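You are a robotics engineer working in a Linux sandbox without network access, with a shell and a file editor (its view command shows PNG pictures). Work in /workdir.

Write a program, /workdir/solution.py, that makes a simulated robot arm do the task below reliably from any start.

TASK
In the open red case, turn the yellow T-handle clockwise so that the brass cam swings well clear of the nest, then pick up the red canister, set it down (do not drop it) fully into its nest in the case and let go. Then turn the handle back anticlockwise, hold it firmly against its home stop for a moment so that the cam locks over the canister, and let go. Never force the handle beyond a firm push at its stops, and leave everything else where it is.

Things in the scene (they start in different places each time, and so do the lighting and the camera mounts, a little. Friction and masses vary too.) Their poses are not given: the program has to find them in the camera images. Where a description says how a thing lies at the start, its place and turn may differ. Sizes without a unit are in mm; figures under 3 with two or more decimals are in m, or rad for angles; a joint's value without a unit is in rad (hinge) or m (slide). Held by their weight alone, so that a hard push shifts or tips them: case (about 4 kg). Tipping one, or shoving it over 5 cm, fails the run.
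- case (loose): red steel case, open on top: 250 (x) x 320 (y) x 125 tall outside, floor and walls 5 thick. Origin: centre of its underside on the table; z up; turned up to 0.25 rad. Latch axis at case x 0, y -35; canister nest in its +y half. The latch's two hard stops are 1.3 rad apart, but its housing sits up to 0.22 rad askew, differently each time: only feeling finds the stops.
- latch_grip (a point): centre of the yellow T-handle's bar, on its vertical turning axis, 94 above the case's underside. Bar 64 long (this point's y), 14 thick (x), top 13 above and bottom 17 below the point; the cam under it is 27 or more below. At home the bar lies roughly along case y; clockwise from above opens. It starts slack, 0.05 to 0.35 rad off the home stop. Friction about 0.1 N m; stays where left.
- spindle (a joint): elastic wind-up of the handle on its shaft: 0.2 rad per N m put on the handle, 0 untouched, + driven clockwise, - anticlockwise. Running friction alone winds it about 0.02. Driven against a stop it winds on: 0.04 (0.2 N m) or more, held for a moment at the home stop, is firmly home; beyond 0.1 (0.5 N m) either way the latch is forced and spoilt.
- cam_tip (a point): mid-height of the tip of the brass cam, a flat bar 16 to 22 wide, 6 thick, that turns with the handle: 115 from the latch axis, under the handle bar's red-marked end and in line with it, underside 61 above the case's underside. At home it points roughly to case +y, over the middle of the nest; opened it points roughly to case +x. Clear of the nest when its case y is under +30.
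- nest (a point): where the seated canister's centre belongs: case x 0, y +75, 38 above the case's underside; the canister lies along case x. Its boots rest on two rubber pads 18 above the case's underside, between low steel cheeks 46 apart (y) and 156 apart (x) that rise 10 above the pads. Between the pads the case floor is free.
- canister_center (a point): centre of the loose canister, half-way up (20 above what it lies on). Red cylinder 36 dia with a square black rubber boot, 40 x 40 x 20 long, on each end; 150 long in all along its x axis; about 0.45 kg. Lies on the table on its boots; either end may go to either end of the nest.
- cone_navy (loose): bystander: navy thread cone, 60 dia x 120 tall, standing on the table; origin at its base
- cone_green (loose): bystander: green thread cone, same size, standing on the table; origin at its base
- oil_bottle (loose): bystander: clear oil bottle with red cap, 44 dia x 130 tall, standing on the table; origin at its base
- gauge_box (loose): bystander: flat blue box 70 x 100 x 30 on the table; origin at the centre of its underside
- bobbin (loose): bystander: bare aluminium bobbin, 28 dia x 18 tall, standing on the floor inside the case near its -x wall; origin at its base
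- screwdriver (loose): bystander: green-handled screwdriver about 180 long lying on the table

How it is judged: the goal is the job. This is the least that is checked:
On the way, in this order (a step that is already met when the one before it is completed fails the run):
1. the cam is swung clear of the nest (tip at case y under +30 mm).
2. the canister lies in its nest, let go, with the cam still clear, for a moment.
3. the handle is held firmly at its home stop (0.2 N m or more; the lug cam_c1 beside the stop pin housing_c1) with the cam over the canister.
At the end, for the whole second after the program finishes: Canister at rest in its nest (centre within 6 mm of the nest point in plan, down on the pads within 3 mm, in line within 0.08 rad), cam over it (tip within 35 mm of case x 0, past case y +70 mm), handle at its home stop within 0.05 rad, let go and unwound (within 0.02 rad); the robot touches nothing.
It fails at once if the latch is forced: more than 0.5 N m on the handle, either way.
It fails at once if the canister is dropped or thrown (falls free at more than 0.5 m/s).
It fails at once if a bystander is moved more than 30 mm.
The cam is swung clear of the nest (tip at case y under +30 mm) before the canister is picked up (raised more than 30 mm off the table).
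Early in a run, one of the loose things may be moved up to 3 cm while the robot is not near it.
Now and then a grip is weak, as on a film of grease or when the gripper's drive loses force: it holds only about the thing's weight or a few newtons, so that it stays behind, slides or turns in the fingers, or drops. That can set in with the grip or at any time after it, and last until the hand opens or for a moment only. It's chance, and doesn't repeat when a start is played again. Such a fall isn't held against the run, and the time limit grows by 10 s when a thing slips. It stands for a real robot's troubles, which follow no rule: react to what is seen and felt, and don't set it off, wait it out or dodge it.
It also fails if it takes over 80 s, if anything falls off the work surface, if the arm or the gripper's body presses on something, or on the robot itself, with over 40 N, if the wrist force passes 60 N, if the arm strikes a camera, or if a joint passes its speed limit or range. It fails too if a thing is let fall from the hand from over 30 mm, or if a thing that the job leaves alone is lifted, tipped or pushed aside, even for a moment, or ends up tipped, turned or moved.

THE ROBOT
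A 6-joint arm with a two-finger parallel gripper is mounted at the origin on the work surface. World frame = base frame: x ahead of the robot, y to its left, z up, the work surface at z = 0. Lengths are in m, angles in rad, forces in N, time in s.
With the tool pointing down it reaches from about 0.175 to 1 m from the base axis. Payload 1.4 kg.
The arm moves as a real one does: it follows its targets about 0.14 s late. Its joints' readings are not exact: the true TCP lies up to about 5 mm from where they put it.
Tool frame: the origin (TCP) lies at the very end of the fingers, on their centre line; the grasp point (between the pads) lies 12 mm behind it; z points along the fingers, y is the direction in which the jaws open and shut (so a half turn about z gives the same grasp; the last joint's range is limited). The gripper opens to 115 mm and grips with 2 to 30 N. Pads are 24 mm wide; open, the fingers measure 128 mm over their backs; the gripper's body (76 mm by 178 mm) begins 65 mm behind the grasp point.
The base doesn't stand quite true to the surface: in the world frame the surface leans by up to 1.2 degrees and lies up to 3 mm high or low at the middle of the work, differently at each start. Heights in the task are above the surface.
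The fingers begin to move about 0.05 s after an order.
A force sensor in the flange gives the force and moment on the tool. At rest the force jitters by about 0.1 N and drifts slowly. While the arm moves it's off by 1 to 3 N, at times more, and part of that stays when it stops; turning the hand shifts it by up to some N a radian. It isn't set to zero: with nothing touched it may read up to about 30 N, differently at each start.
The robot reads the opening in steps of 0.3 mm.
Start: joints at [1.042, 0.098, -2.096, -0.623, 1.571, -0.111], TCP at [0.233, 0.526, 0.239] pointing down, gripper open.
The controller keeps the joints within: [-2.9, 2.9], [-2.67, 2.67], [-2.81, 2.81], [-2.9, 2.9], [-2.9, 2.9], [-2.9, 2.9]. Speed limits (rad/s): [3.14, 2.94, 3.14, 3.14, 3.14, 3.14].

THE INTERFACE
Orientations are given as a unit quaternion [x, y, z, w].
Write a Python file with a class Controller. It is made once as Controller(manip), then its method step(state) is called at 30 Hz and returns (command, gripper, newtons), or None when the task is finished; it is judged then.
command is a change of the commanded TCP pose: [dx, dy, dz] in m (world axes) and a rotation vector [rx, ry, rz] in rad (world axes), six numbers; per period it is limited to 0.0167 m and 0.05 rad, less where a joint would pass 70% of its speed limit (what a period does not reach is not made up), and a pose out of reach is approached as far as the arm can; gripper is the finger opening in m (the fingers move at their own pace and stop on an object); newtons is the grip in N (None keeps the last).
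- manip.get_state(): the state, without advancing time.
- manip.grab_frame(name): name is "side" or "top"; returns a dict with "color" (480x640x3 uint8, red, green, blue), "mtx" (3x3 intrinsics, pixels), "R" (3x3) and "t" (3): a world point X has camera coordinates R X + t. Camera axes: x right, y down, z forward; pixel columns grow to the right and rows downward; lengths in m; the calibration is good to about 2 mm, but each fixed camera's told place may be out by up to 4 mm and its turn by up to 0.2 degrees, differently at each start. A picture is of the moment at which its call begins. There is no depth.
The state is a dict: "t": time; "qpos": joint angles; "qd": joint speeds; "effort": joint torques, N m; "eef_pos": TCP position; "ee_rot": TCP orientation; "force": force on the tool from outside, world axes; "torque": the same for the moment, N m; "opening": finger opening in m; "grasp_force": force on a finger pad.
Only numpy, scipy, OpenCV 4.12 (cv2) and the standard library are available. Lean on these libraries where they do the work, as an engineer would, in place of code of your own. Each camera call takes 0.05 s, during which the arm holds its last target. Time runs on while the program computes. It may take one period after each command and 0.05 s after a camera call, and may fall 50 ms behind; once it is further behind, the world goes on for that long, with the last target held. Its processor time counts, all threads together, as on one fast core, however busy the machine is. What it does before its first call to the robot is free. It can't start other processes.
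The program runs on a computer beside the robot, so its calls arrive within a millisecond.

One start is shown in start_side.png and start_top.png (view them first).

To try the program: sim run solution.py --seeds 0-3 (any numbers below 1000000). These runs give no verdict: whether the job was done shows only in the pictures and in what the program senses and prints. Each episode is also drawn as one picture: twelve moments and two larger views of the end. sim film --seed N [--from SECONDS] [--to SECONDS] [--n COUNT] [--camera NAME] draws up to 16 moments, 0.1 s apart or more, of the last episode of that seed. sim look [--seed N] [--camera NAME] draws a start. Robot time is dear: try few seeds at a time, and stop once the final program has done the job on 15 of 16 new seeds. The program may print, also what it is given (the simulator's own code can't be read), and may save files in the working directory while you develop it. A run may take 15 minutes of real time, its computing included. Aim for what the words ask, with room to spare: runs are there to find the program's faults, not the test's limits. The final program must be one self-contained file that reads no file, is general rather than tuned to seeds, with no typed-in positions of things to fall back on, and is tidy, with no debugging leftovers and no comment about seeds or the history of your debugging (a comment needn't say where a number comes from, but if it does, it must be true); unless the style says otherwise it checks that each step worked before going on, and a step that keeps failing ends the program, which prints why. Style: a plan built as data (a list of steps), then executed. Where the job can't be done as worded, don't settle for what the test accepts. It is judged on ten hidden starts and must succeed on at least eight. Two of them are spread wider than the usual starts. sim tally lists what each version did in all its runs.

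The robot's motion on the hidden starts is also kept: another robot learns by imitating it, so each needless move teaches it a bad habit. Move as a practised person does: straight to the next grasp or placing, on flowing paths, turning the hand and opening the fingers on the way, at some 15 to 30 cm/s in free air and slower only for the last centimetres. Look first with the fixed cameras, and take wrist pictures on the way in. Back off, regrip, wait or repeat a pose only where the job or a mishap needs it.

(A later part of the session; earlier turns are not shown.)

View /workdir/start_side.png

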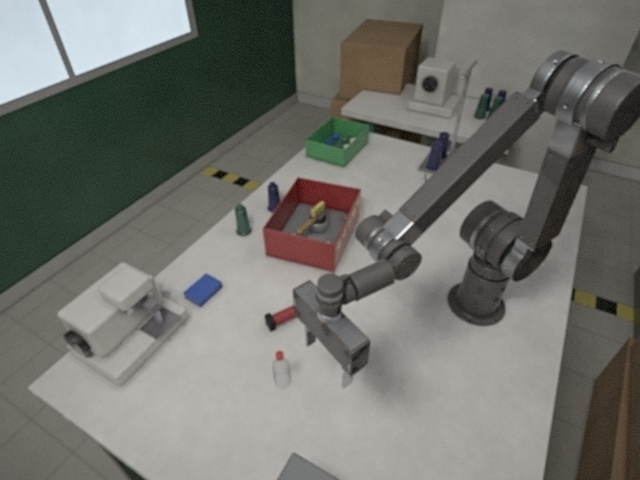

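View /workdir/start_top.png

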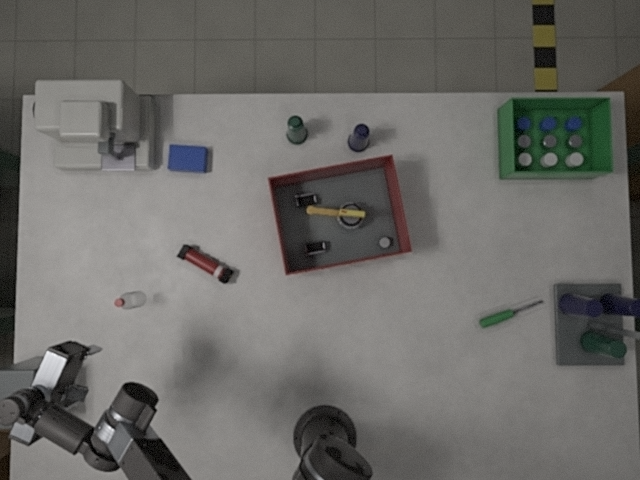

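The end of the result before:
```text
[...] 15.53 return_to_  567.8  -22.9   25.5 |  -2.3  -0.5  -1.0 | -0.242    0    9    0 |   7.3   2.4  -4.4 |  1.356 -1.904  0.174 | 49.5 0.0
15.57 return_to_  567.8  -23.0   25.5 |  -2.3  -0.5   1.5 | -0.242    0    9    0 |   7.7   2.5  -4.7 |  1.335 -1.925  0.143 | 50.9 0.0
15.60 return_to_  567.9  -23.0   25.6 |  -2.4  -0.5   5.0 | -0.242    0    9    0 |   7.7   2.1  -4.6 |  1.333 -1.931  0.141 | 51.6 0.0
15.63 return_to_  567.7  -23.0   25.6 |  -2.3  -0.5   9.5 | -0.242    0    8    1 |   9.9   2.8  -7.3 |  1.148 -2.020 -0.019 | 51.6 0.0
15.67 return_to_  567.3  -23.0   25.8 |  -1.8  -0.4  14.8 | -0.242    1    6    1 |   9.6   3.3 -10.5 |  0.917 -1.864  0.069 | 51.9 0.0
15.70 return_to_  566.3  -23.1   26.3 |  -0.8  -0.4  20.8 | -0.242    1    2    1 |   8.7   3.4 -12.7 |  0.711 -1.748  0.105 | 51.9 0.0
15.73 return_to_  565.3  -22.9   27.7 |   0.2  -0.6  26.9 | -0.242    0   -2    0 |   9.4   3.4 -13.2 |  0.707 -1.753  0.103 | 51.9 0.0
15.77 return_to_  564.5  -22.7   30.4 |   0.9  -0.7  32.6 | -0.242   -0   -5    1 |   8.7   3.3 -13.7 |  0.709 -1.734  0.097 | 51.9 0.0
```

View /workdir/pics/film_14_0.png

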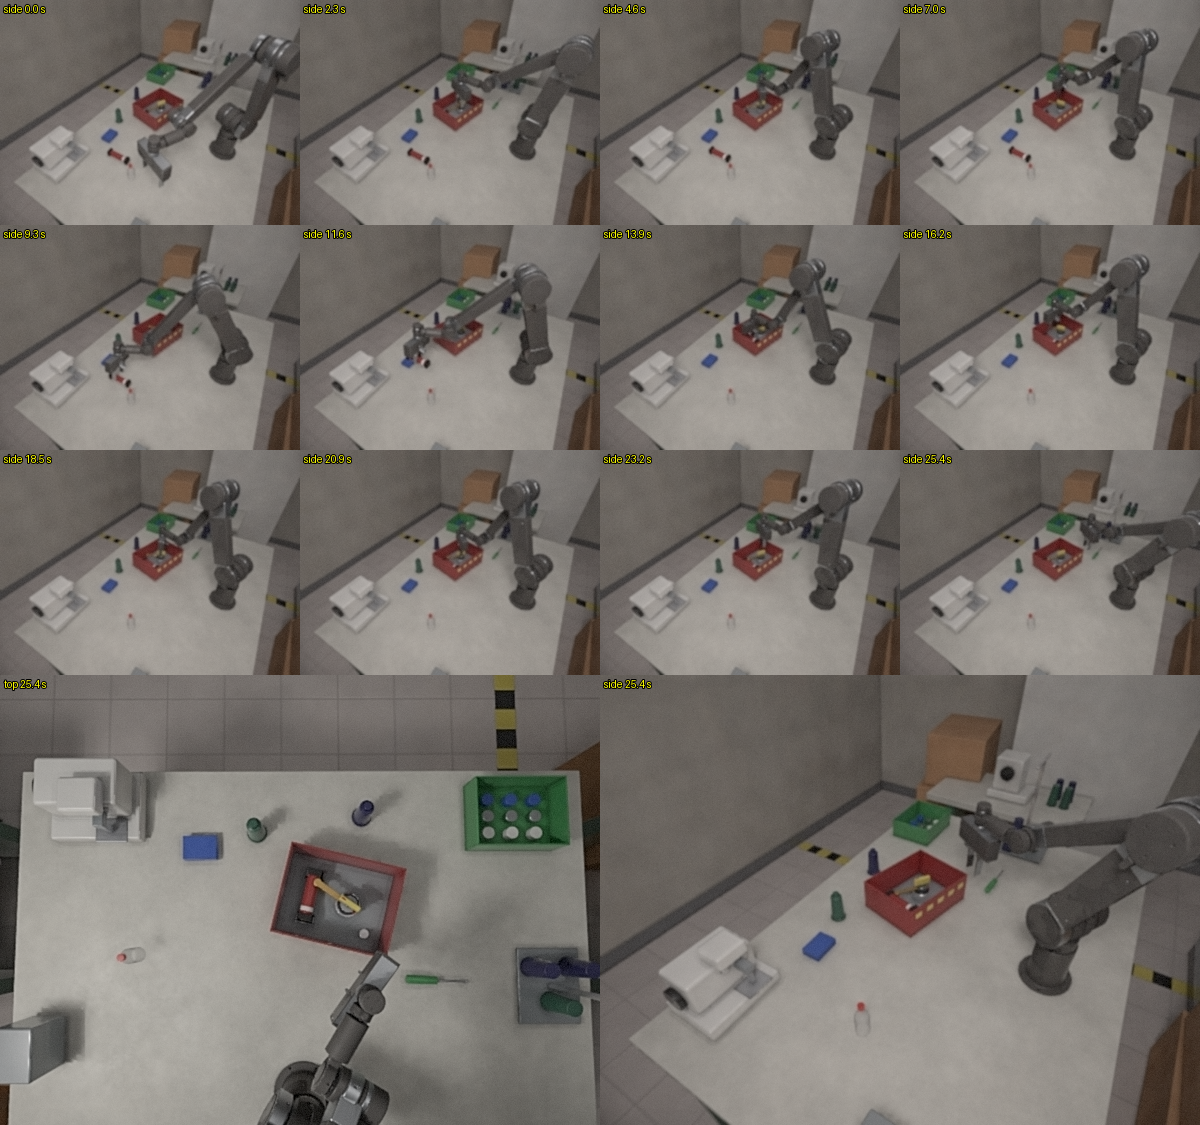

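```bash
cd /workdir; cat > dev/dist.py <<'E'
import pickle,glob,cv2,numpy as np
fs=sorted(glob.glob('data/cap*'),key=lambda f:int(f.split('_')[1]))
for f in fs:
    fr=pickle.load(open(f,'rb'))[0]
    g=cv2.GaussianBlur(np.mean([x['color'] for x in fr['top']],0).mean(2)**2/300,(0,0),1)
    P=[]
    for u in list(range(175,490,3)):
        d=np.gradient(g[70:130,u]); k=d.argmax()
        if 0<k<59: P.append((u,70+k+.5*(d[k-1]-d[k+1])/(d[k-1]-2*d[k]+d[k+1])))
    P=np.array(P); Q=[]
    for v in range(200,330,2):
        pass
    ok=np.ones(len(P),bool)
    for t in(3,1,.5,.3):
        c=np.polyfit(P[ok,0]-317,P[ok,1],2); ok=abs(np.polyval(c,P[:,0]-317)-P[:,1])<t
    print('k1',c[0]*446**2/(c[2]-237),ok.sum())
log,fr=pickle.load(open(sorted(glob.glob('data/run*'))[-1],'rb'))
cv2.imwrite('dev/z.png',np.vstack([np.hstack([fr[i][2]['color'][...,::-1] for i in p]) for p in((1,2),(3,4))]))
E
python3 dev/dist.py
```

View /workdir/dev/z.png

```text
k1 0.0034116124161260803 105
k1 0.0024536794139484786 105
k1 0.004506640076917905 105
k1 -0.00882478032885983 92
k1 -0.00013578518313773236 105
k1 0.004357706959691734 105
k1 0.0025544328481492363 105
k1 -0.0013431463363935297 104
k1 0.0035988988942434828 105
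k1 -0.0021798888715861245 105
k1 5.566472381868075e-05 105
k1 -0.0015707158583034922 105
```

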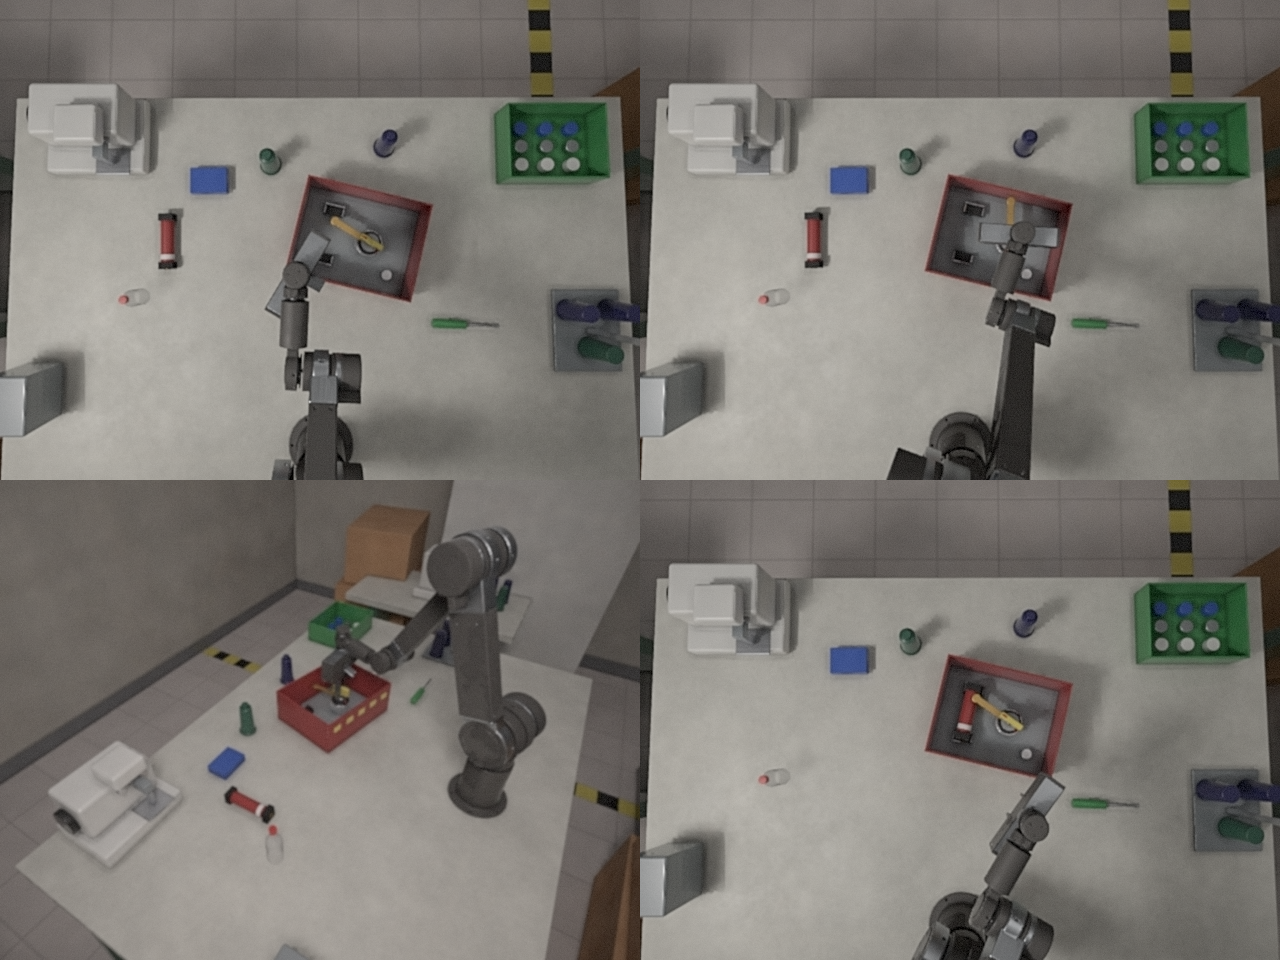

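```bash
cd /workdir; cat > dev/tail.py <<'E'

# ---------------------------------------------------------------- moving

SPEED = 0.28
ACCELERATION = 0.8
TURN_SPEED = 1.3
EASE_IN = 5.0                   # 1/s: speed per distance left, so that the arm arrives without swinging
TOUCH_SPEED = 0.013
TOUCH_FORCE = 2.5
GIVE = 0.0004                   # m/s per N with which the hand yields


def hand(yaw, roll=0.0):
    """The hand pointing down with its x axis at `yaw`, rolled about that axis."""
    return Rotation.from_euler("xz", [np.pi + roll, yaw])


def rounded_path(corners, radius=0.07):
    """Distances and points, about a millimetre apart, along a polyline with rounded corners."""
    corners = [corners[0]] + [b for a, b in zip(corners, corners[1:]) if np.linalg.norm(b - a) > 1e-4]
    knots, u = [corners[0]], np.linspace(0, 1, 60)[:, None]
    for i in range(1, len(corners) - 1):
        ends = []
        for j in (i - 1, i + 1):
            leg = corners[j] - corners[i]
            most = 0.5 if 0 < j < len(corners) - 1 else 0.7
            ends.append(corners[i] + leg * min(radius / np.linalg.norm(leg), most))
        knots += list((1 - u) ** 2 * ends[0] + 2 * u * (1 - u) * corners[i] + u ** 2 * ends[1])
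    knots = np.array(knots + [corners[-1]])
    along = np.r_[0, np.cumsum(np.linalg.norm(np.diff(knots, axis=0), axis=1) + 1e-7)]
    s = np.linspace(0, along[-1], max(int(along[-1] / 0.001), 20))
    return s, np.column_stack([np.interp(s, along, axis) for axis in knots.T])


class Arm:
    """The arm's readings, and its motions as generators that yield one command a period."""

    def __init__(self, state):
        self.target = np.array(state["eef_pos"], float)
        self.target_rot = Rotation.from_quat(state["ee_rot"])
        self.speed = 0.0
        self.opening, self.grip = state["opening"], 10.0
        self.readings = deque(maxlen=5)
        self.sense(state)
        self.tare()

    def sense(self, state):
        self.state = state
        self.pos = np.array(state["eef_pos"], float)
        self.rot = Rotation.from_quat(state["ee_rot"])
        self.readings.append(self.rot.inv().apply([state["force"], state["torque"]]))

    def tare(self):
        """Take the present reading as zero.  The sensor's offset turns with the hand."""
        self.zero = np.mean(self.readings, axis=0)

    @property
    def force(self):
        return self.rot.apply(self.readings[-1][0] - self.zero[0])

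    @property
    def torque(self):
        return self.rot.apply(self.readings[-1][1] - self.zero[1])

    @property
    def yaw(self):
        x = self.rot.apply([1, 0, 0])
        return np.arctan2(x[1], x[0])

    def nudge(self, shift=(0, 0, 0), turn=(0, 0, 0)):
        """One period's command."""
        self.target = self.target + shift
        self.target_rot = Rotation.from_rotvec(turn) * self.target_rot
        self.speed = np.linalg.norm(shift) / DT
        return np.r_[shift, turn].astype(float), self.opening, self.grip

    def pause(self, seconds):
        for _ in range(round(seconds / DT)):
            yield self.nudge()

    def halt(self):
        """Bring the target, which runs ahead of a moving arm, back to where the arm is."""
        back = self.pos - self.target
        periods = int(np.linalg.norm(back) / 0.014) + 1
        for _ in range(periods):
            yield self.nudge(back / periods)
        self.speed = 0.0

    def move(self, corners, rot=None, turning=(0, 0), until=None):
        """Flow through the corners to the last; returns True if `until(distance left)` ended it.

        The hand turns to `rot` on the way, but not within the `turning` distances of the
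        path's start and end.
        """
        s, points = rounded_path([self.target] + list(corners))
        ds, start_rot = s[1], self.target_rot
        turn = np.zeros(3) if rot is None else (rot * start_rot.inv()).as_rotvec()
        first, last = np.array(turning) * min(1, 0.8 * s[-1] / max(sum(turning), 1e-9))
        u = np.clip((s - first) / (s[-1] - first - last), 0, 1)
        turned = u * u * (3 - 2 * u)
        bend = np.linalg.norm(np.gradient(np.gradient(points, ds, axis=0), ds, axis=0), axis=1)
        v = np.min([np.sqrt(1.5 * ACCELERATION / (bend + 1e-6)),
                    TURN_SPEED / (np.linalg.norm(turn) * np.gradient(turned, ds) + 1e-6),
                    2 * TOUCH_SPEED + EASE_IN * (s[-1] - s)], axis=0).clip(max=SPEED)
        v[0] = min(self.speed, v[0])
        gain = 2 * ACCELERATION * s
        v = np.sqrt(np.minimum(np.minimum.accumulate(v ** 2 - gain) + gain,
                               np.minimum.accumulate((v ** 2 + gain)[::-1])[::-1] - gain).clip(min=0))
        times = np.r_[0, np.cumsum(2 * ds / (v[1:] + v[:-1] + 1e-9))]
        for t in np.arange(DT, times[-1] + DT, DT):
            point = np.array([np.interp(t, times, axis) for axis in points.T])
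            pointing = Rotation.from_rotvec(np.interp(t, times, turned) * turn) * start_rot
            yield self.nudge(point - self.target, (pointing * self.target_rot.inv()).as_rotvec())
            if until and until(s[-1] - np.interp(t, times, s)):
                return True
        return False

    def feel(self, shift, force=TOUCH_FORCE):
        """Creep by `shift`; returns True as soon as something pushes back."""
        length = np.linalg.norm(shift)
        periods = int(length / (TOUCH_SPEED * DT)) + 1
        self.tare()
        for i in range(periods + 4):
            yield self.nudge(shift / periods * (i < periods))
            if -self.force @ shift / length > force:
                return True
        return False

    def close(self, width, newtons):
        """Close on a thing of known width, centring the hand on it; returns whether it is held."""
        self.tare()
        self.opening, self.grip = 0.0, 5.0
        steady = 0
        for _ in range(75):
            jaw = self.rot.apply([0, 1, 0]) * [1, 1, 0]
            push, gap = self.force @ jaw, max(self.state["opening"] - width, 0) / 2
            yield self.nudge(jaw * DT * (GIVE * push + 3.5 * gap * np.sign(push) * (abs(push) > 3)))
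            if self.state["opening"] < width + 0.002:
                self.grip = newtons
                steady += 1
                if steady >= 4:
                    break
        return abs(self.state["opening"] - width) < 0.002 and self.state["grasp_force"] > 0.6 * newtons

    def open(self, width):
        self.opening = width
        for _ in range(45):
            yield self.nudge()
            if self.state["opening"] > width - 0.008:
                return
        raise StepFailed("the fingers did not open")


# ---------------------------------------------------------------- the job

OVER_WALLS = 0.168              # fingertip height at which the hand and its load clear everything
LOOKOUT_X = 0.27                # drawn back to here, the arm hides nothing from the top camera
BODY_HALF = np.array([0.038, 0.089])
FINGER_THICKNESS = 0.0065

BAR_OPENING = 0.046
BAR_GRIP = 20.0
BAR_DEPTH = 0.008               # fingertips below the bar's centre
WIND_UP = 0.2                   # rad per N m
FEEL_RATE = 0.25                # rad/s near a stop
HOME_TORQUE = 0.33
HOME_HOLD = 0.6

# At the nest the gripper's body has to stay above both the wall on one side and the handle on
# the other.  That takes a slight roll towards the handle and a grip near the fingertips.
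CAN_ROLL = 0.105
CAN_DEPTH = 0.007               # fingertips below the canister's centre
CAN_OPENING = 0.066
CAN_GRIP = 30.0
CHEEK_HEIGHT = 0.010


class Job:
    """The steps of the job and what has been learnt about the scene.

    Things are kept where the top camera sees them; adding `offset`, found by touch, gives the
    arm's position for them.  Latch angles are clockwise from the case's +y.
    """

    def __init__(self, manip, arm):
        self.manip, self.arm = manip, arm
        self.offset = np.zeros(3)
        self.case = self.can = self.can_from_side = self.bottle = None
        self.cam = None
        self.free_to = None         # the latch opens at least this far
        self.open_stop = None
        self.drag = 0.19            # the handle's running friction; generous until measured
        self.jaw_lines = []         # (x, y, jaw direction) while turning: each crosses the latch axis
        self.held = None            # the canister's centre in the tool frame
        self.seated = False

    def view(self, name):
        return View(self.manip.grab_frame(name))

    def over(self, point, height=OVER_WALLS):
        return np.r_[point[:2], self.case[2] + self.offset[2] + height]

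    def in_case(self, point):
        return np.all(np.abs(local(self.case, point[:3])[:2]) < CASE_HALF)

    def in_nest(self, can):
        return (np.linalg.norm((local(self.case, can[:3]) - NEST)[:2]) < 0.006
                and abs(wrap(can[3] - self.case[3], np.pi)) < 0.07)

    def follow_case(self, top):
        """Take up a new pose for the case if it has been moved."""
        case = track_case(top, self.case)
        if np.linalg.norm((case - self.case) * [1, 1, 0, 0.15]) > 0.002:
            self.case = case

    def rise(self):
        yield from self.arm.move([self.over(self.arm.target)])

    def to_lookout(self):
        here = self.over(self.arm.target)
        yield from self.arm.move([here, np.r_[LOOKOUT_X, here[1:]]])
        yield from self.arm.pause(0.2)

    def survey(self):
        top = self.view("top")
        self.case = find_case(top) if self.case is None else track_case(top, self.case)
        self.cam = find_cam(top, self.case)
        if self.free_to is None:
            self.free_to = max(self.cam - LATCH_SLACK, -LATCH_SKEW) + LATCH_TRAVEL - 0.05
        yield self.arm.nudge()

    def survey_again(self):
        yield from self.arm.halt()
        yield from self.arm.open(BAR_OPENING + 0.006)
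        if self.case is not None:
            yield from self.to_lookout()

    # ---- the handle

    def bar_pose(self):
        return place(self.case, LATCH) + self.offset - BAR_DEPTH * UP, hand(self.case[3] + np.pi / 2 - self.cam)

    def reach_handle(self):
        """Head for the handle, and look on the way whether the case has been moved."""
        arm = self.arm
        arm.opening = BAR_OPENING
        goal, rot = self.bar_pose()
        yield from arm.move([self.over(goal), goal], rot, (0, 0.2), until=lambda left: left < 0.2)
        self.follow_case(self.view("top"))
        yield from self.onto_handle([self.over(self.bar_pose()[0])])

    def return_to_handle(self):
        height = LATCH[2] + 0.05
        yield from self.onto_handle([self.over(self.arm.target, height), self.over(self.bar_pose()[0], height)], 0.05)

    def onto_handle(self, corners, turn_after=0.0):
        arm = self.arm
        goal, rot = self.bar_pose()
        arm.tare()
        if (yield from arm.move(corners + [goal], rot, (turn_after, 0.04),
                                until=lambda left: left < 0.04 and arm.force[2] > 15)):
            raise StepFailed("a finger landed on the handle")

    def grip_handle(self):
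        if not (yield from self.arm.close(BAR_THICKNESS, BAR_GRIP)):
            raise StepFailed("no firm grip on the handle's bar")

    def twist(self, rate):
        """One period of turning the handle (clockwise positive), yielding sideways to its axis."""
        arm = self.arm
        yield arm.nudge(GIVE * DT * arm.force * [1, 1, 0], -rate * DT * UP)
        if arm.state["opening"] > BAR_THICKNESS + 0.0012:
            raise StepFailed("the handle's bar is slipping in the fingers")
        self.cam = wrap(self.case[3] + np.pi / 2 - arm.yaw) - WIND_UP * arm.torque[2]

    def sweep(self, sense, free_to):
        """Turn briskly as far as is known to be free, then slowly until a stop is felt."""
        arm = self.arm
        free, turned, rate, drags = sense * (free_to - self.cam), 0.0, 0.0, []
        while turned < LATCH_TRAVEL + 0.2:
            rate = min(rate + 4 * DT, 1.1, FEEL_RATE + 4 * max(free - turned, 0))
            yield from self.twist(sense * rate)
            turned += rate * DT
            self.jaw_lines.append(np.r_[arm.pos[:2], arm.rot.apply([0, 1, 0])[:2]])
            drags.append(sense * arm.torque[2])
            if min(drags[-2:]) > self.drag + 0.045:
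                return
            if len(drags) > 20:
                self.drag = min(np.median(drags[-16:-3]), 0.22)
        raise StepFailed("the handle met no stop")

    def unwind(self):
        """Turn the hand to where the handle rests when let go."""
        arm = self.arm
        back = (self.bar_pose()[1] * arm.target_rot.inv()).as_rotvec()[2]
        periods = max(int(abs(back) / 0.04) + 1, 2)
        for _ in range(periods):
            yield arm.nudge(turn=back / periods * UP)
        yield from arm.pause(0.13)

    def loosen(self):
        yield from self.unwind()
        yield from self.arm.open(BAR_OPENING - 0.012)
        yield from self.arm.pause(0.15)

    def swing_open(self):
        yield from self.sweep(1, self.free_to)
        stop = self.cam
        if LATCH[1] + CAM_LENGTH * np.cos(stop) > 0.028:
            raise StepFailed("the cam stopped short of clearing the nest")
        self.open_stop, self.free_to = stop, stop - 0.05
        yield from self.unwind()

    def leave_handle(self):
        """Let go; meanwhile look at the case and the canister, and tie the camera to the arm."""
        self.arm.opening = BAR_OPENING
        yield self.arm.nudge()
        top, side = self.view("top"), self.view("side")
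        self.case = with_height(top, side, CASE_MODEL, track_case(top, self.case))
        lines = np.array(self.jaw_lines)
        axis = np.linalg.lstsq(lines[:, 2:], np.sum(lines[:, :2] * lines[:, 2:], axis=1), rcond=None)[0]
        self.offset[:2] = axis - place(self.case, LATCH)[:2]
        self.spot_canister(top, side)
        yield from self.arm.open(BAR_OPENING)

    def lock(self):
        arm = self.arm
        home = self.open_stop - LATCH_TRAVEL
        yield from self.sweep(-1, home + 0.03)
        if abs(self.cam - home) > 0.12:
            raise StepFailed("the cam stopped short of home")
        held = 0.0
        for _ in range(120):
            push = -arm.torque[2]
            yield from self.twist(-np.clip(0.7 * (HOME_TORQUE - push), -FEEL_RATE, FEEL_RATE))
            held = held + DT if push > HOME_TORQUE - 0.06 else 0.0
            if held > HOME_HOLD:
                yield from self.unwind()
                return
        raise StepFailed("the handle could not be held against its home stop")

    def withdraw(self):
        yield from self.arm.open(BAR_OPENING)
        yield from self.rise()

    def inspect(self):
        top = self.view("top")
        self.follow_case(top)
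        self.seen_cam = find_cam(top, self.case)
        self.final = fit_outline(top, CAN_MODEL, np.r_[place(self.case, NEST), self.case[3]], (4, 3, 2))
        self.final_rel = np.r_[local(self.case, self.final[0][:3]) - NEST, self.final[0][3] - self.case[3], self.final[1]]
        yield self.arm.nudge()

    # ---- the canister

    def spot_canister(self, top, side):
        """Find the canister and what stands near it; `can` is None if it is hidden."""
        self.bottle = find_bottle(top, self.case)
        self.can = find_canister(top, self.case, self.case[2] + BOOT)
        if self.can is None:
            return
        self.can = with_height(top, side, CAN_MODEL, self.can)
        self.can_from_side = find_canister(side, self.case, self.can[2])

    def clearance(self, centre, yaw):
        """Room in plan between the gripper's body, gripping at `centre`, and the walls or bottle."""
        body = np.r_[place(np.r_[centre, yaw], [0, -0.1 * CAN_ROLL, 0]), yaw]
        outline = np.vstack([box(BODY_HALF[0] * np.array([-1, 1]), BODY_HALF[1] * np.linspace(-1, 1, 9), (0,))])
        outside = (np.abs(local(self.case, place(body, outline))[:, :2]) - CASE_HALF).max(1)
        room = np.min(-outside - CASE_WALL if self.in_case(centre) else outside)
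        if self.bottle is not None:
            beyond = np.abs(local(body, self.bottle)[:2]) - BODY_HALF
            room = min(room, np.linalg.norm(beyond.clip(min=0)) + min(beyond.max(), 0) - BOTTLE_RADIUS)
        return room

    def choose_grasp(self):
        """The hand's yaw and the point gripped: least turning and central, unless room is short."""
        def cost(grasp):
            yaw, centre = grasp
            return (abs(yaw - self.arm.yaw) + abs(yaw - self.case[3]) + 100 * np.linalg.norm(centre - self.can[:3])
                    + 1000 * max(0.012 - self.clearance(centre, yaw), 0))

        yaws = [yaw for yaw in wrap(self.can[3], np.pi) + np.pi * np.arange(-1, 2) if -2.1 < yaw < 2.7]
        centres = [place(self.can, [along, 0, 0]) for along in (0, -0.015, 0.015, -0.03, 0.03)]
        yaw, centre = min(itertools.product(yaws, centres), key=cost)
        rot = hand(yaw, CAN_ROLL)
        return centre + self.offset + rot.apply([0, 0, CAN_DEPTH]), rot

    def reach_canister(self):
        """Bring the fingers round the canister, looking on the way whether it has been moved."""
        arm = self.arm
        if self.can is None:
            raise StepFailed("the canister is not to be seen")
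        goal, rot = self.choose_grasp()
        arm.opening = CAN_OPENING
        corners = [self.over(arm.target)]
        if np.linalg.norm((goal - arm.target)[:2]) > 0.2 and self.can_from_side is not None:
            yield from arm.move(corners + [self.over(goal), goal], rot, (0.04, 0.2), until=lambda left: left < 0.25)
            seen = find_canister(self.view("side"), self.case, self.can[2])
            if seen is not None and 0.004 < np.linalg.norm((seen - self.can_from_side)[:2]) < 0.06:
                self.can = self.can + seen - self.can_from_side
                goal, rot = self.choose_grasp()
            corners = []
        arm.tare()
        if (yield from arm.move(corners + [self.over(goal), goal], rot, (0, 0.1),
                                until=lambda left: left < 0.1 and arm.force[2] > 15)):
            raise StepFailed("the hand met something on the way down to the canister")

    def set_depth(self):
        """Touch the table beside the canister, which sets how deep the fingers take it."""
        arm = self.arm
        if not (yield from arm.feel(-0.025 * UP)):
            raise StepFailed("the fingers did not find the table")
        table = arm.pos[2] - (CAN_OPENING / 2 + FINGER_THICKNESS) * np.sin(CAN_ROLL)
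        if abs(table + BOOT - self.can[2]) > 0.015:
            raise StepFailed("the hand stopped short of the table")
        self.offset[2] = table + BOOT - self.can[2]
        yield arm.nudge((table + BOOT - CAN_DEPTH - arm.target[2]) * UP)
        yield from arm.pause(0.07)

    def grip_canister(self):
        arm = self.arm
        if not (yield from arm.close(2 * CAN_RADIUS, CAN_GRIP)):
            raise StepFailed("no firm grip on the canister")
        self.held = arm.rot.inv().apply(self.can[:3] + self.offset - arm.pos) * [1, 0, 1]
        self.follow_case(self.view("top"))

    def holding(self):
        return self.arm.state["opening"] > 2 * CAN_RADIUS - 0.004

    def seat_pose(self):
        rot = hand(self.case[3], CAN_ROLL)
        return place(self.case, NEST) + self.offset - rot.apply(self.held), rot

    def carry(self):
        arm = self.arm
        seat, rot = self.seat_pose()
        if (yield from arm.move([self.over(arm.target), self.over(seat), seat + (CHEEK_HEIGHT + 0.006) * UP],
                                rot, (0.11, 0.12), until=lambda left: not self.holding())):
            raise StepFailed("the canister slipped out of the fingers")

    def lower(self):
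        """Lower the canister until it touches; returns how far above its seat it is."""
        arm = self.arm
        seat = self.seat_pose()[0]
        touched = yield from arm.feel((seat[2] - 0.01 - arm.target[2]) * UP)
        if not (touched and self.holding()):
            raise StepFailed("the canister did not find the nest")
        return arm.pos[2] - seat[2]

    def set_down(self):
        arm = self.arm
        self.high = yield from self.lower()
        self.lever = np.r_[arm.force, arm.torque, arm.pos - self.seat_pose()[0]]
        arm.grip = 10.0
        for _ in range(20):
            yield arm.nudge(-0.004 * DT * UP)
            if arm.force[2] > 7:
                break
        self.pressed = np.r_[arm.force, arm.torque, arm.pos - self.seat_pose()[0]]

    def release(self):
        self.arm.opening = 0.052
        yield from self.arm.halt()
        yield from self.arm.open(0.052)
        self.seated = True


Step = namedtuple("Step", "name action")
PLAN = [Step(f.__name__, f) for f in (Job.survey, Job.reach_handle, Job.grip_handle, Job.swing_open, Job.leave_handle,
        Job.reach_canister, Job.set_depth, Job.grip_canister, Job.carry, Job.set_down, Job.release, Job.return_to_handle, Job.grip_handle, Job.lock, Job.withdraw, Job.inspect)]


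class Controller:
    def __init__(self, manip):
        self.manip = manip
        self.arm = self.job = self.commands = None

    def step(self, state):
        if self.arm is None:
            self.arm = Arm(state)
            self.job = Job(self.manip, self.arm)
            self.commands = self.execute()
        self.arm.sense(state)
        return next(self.commands, None)

    def execute(self):
        for step in PLAN:
            self.current = step.name
            if step.name == 'lock': self.job.view('top')
            try:
                yield from step.action(self.job)
            except StepFailed as e:
                print(e); return
E
cat dev/head.py dev/tail.py dev/logwrap.py > dev/try.py; sim run dev/try.py --seeds 1-4
```

```text
seed 1: ran (18.49 s, 0.07 s of it while the program computed)
  peaks (forces smoothed over 0.04 s; joint_speed as a share of its limit): {'wrist_N': 18.21, 'joint_speed': 0.35}
  printed:
    the cam stopped short of home
    /workdir/data/run_1799213611_6200.pkl t=17.2
    {'offset': [0.0048, -0.0074, -0.0063], 'case': [0.6308, 0.0335, 0.0028, 0.2139], 'can': [0.4849, 0.333, 0.0263, -3.003], 'can_from_side': [0.4835, 0.3323, 0.0263, -2.9896], 'bottle': [0.3553, 0.4697, 0.1248], 'cam': 1.1696, 'free_to': 1.4819, 'open_stop': 1.5319, 'drag': 0.0781, 'held': [-0.0014, 0.0, -0.0048], 'high': 0.0018, 'lever': [-2.1388, -0.7143, 3.8943, 0.0205, 0.4102, 0.057, 0.0004, 0.0007, 0.0018], 'pressed': [-8.0575, -1.3941, 12.6542, 0.0165, 1.4906, 0.1322, 0.0006, 0.0007, 0.0017]}
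seed 2: ran (17.72 s, 0.07 s of it while the program computed)
  peaks (forces smoothed over 0.04 s; joint_speed as a share of its limit): {'wrist_N': 18.81, 'joint_speed': 0.57}
  printed:
    the cam stopped short of home
    /workdir/data/run_1799213611_6199.pkl t=16.4
    {'offset': [-0.0075, -0.0016, 0.0033], 'case': [0.5462, -0.0174, -0.0058, -0.2055], 'can': [0.491, 0.3286, 0.0194, 2.3652], 'can_from_side': [0.4935, 0.3298, 0.0194, 2.3674], 'bottle': [0.3656, 0.5352, 0.1162], 'cam': 0.7205, 'free_to': 1.0853, 'open_stop': 1.1353, 'drag': 0.0945, 'held': [-0.0001, 0.0, -0.0065], 'high': 0.0121, 'lever': [-1.2239, 0.3978, 3.063, 0.0875, 0.0433, 0.0335, 0.0007, 0.0007, 0.0121], 'pressed': [-1.2633, 0.6301, 2.5629, 0.1564, 0.0506, 0.0585, 0.0004, 0.0008, 0.0079]}
seed 3: ran (12.26 s, 0.06 s of it while the program computed)
  peaks (forces smoothed over 0.04 s; joint_speed as a share of its limit): {'wrist_N': 22.99, 'joint_speed': 0.35}
  printed:
    the canister slipped out of the fingers
    /workdir/data/run_1799213611_6201.pkl t=11.0
    {'offset': [-0.0019, 0.001, 0.0014], 'case': [0.477, -0.0406, -0.004, 0.0423], 'can': [0.4519, 0.3835, 0.0165, 1.417], 'can_from_side': [0.4523, 0.3836, 0.0165, 1.4062], 'bottle': [0.3686, 0.5163, 0.118], 'cam': 1.4024, 'free_to': 1.3524, 'open_stop': 1.4024, 'drag': 0.0945, 'held': [-0.0014, -0.0, -0.0044]}
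seed 4: ran (21.46 s, 0.06 s of it while the program computed)
  peaks (forces smoothed over 0.04 s; joint_speed as a share of its limit): {'wrist_N': 22.3, 'joint_speed': 0.55}
  printed:
    /workdir/data/run_1799213611_6203.pkl t=20.2
    {'offset': [-0.0005, -0.0019, 0.0058], 'case': [0.643, -0.0241, -0.005, -0.2139], 'can': [0.5402, 0.334, 0.0163, 1.7169], 'can_from_side': [0.5422, 0.3348, 0.0163, 1.7218], 'bottle': [0.3455, 0.5509, 0.117], 'cam': -0.1263, 'free_to': 1.1373, 'open_stop': 1.1873, 'drag': 0.0864, 'held': [0.0012, 0.0, -0.007], 'high': 0.003, 'lever': [0.2039, -0.2647, 2.5911, 0.0648, 0.1886, 0.0248, 0.0003, 0.0001, 0.003], 'pressed': [-2.7469, -0.909, 7.1924, 0.0742, 0.617, 0.0242, 0.0005, 0.0001, 0.0024], 'seen_cam': -0.1407, 'final_rel': [0.001, 0.0019, 0.0, 0.0168, 0.5238]}
seed 1 drawn, picture: /workdir/pics/film_18_1.png
seed 2 drawn, picture: /workdir/pics/film_18_2.png
seed 3 drawn, picture: /workdir/pics/film_18_3.png
seed 4 drawn, picture: /workdir/pics/film_18_4.png
4 run
```

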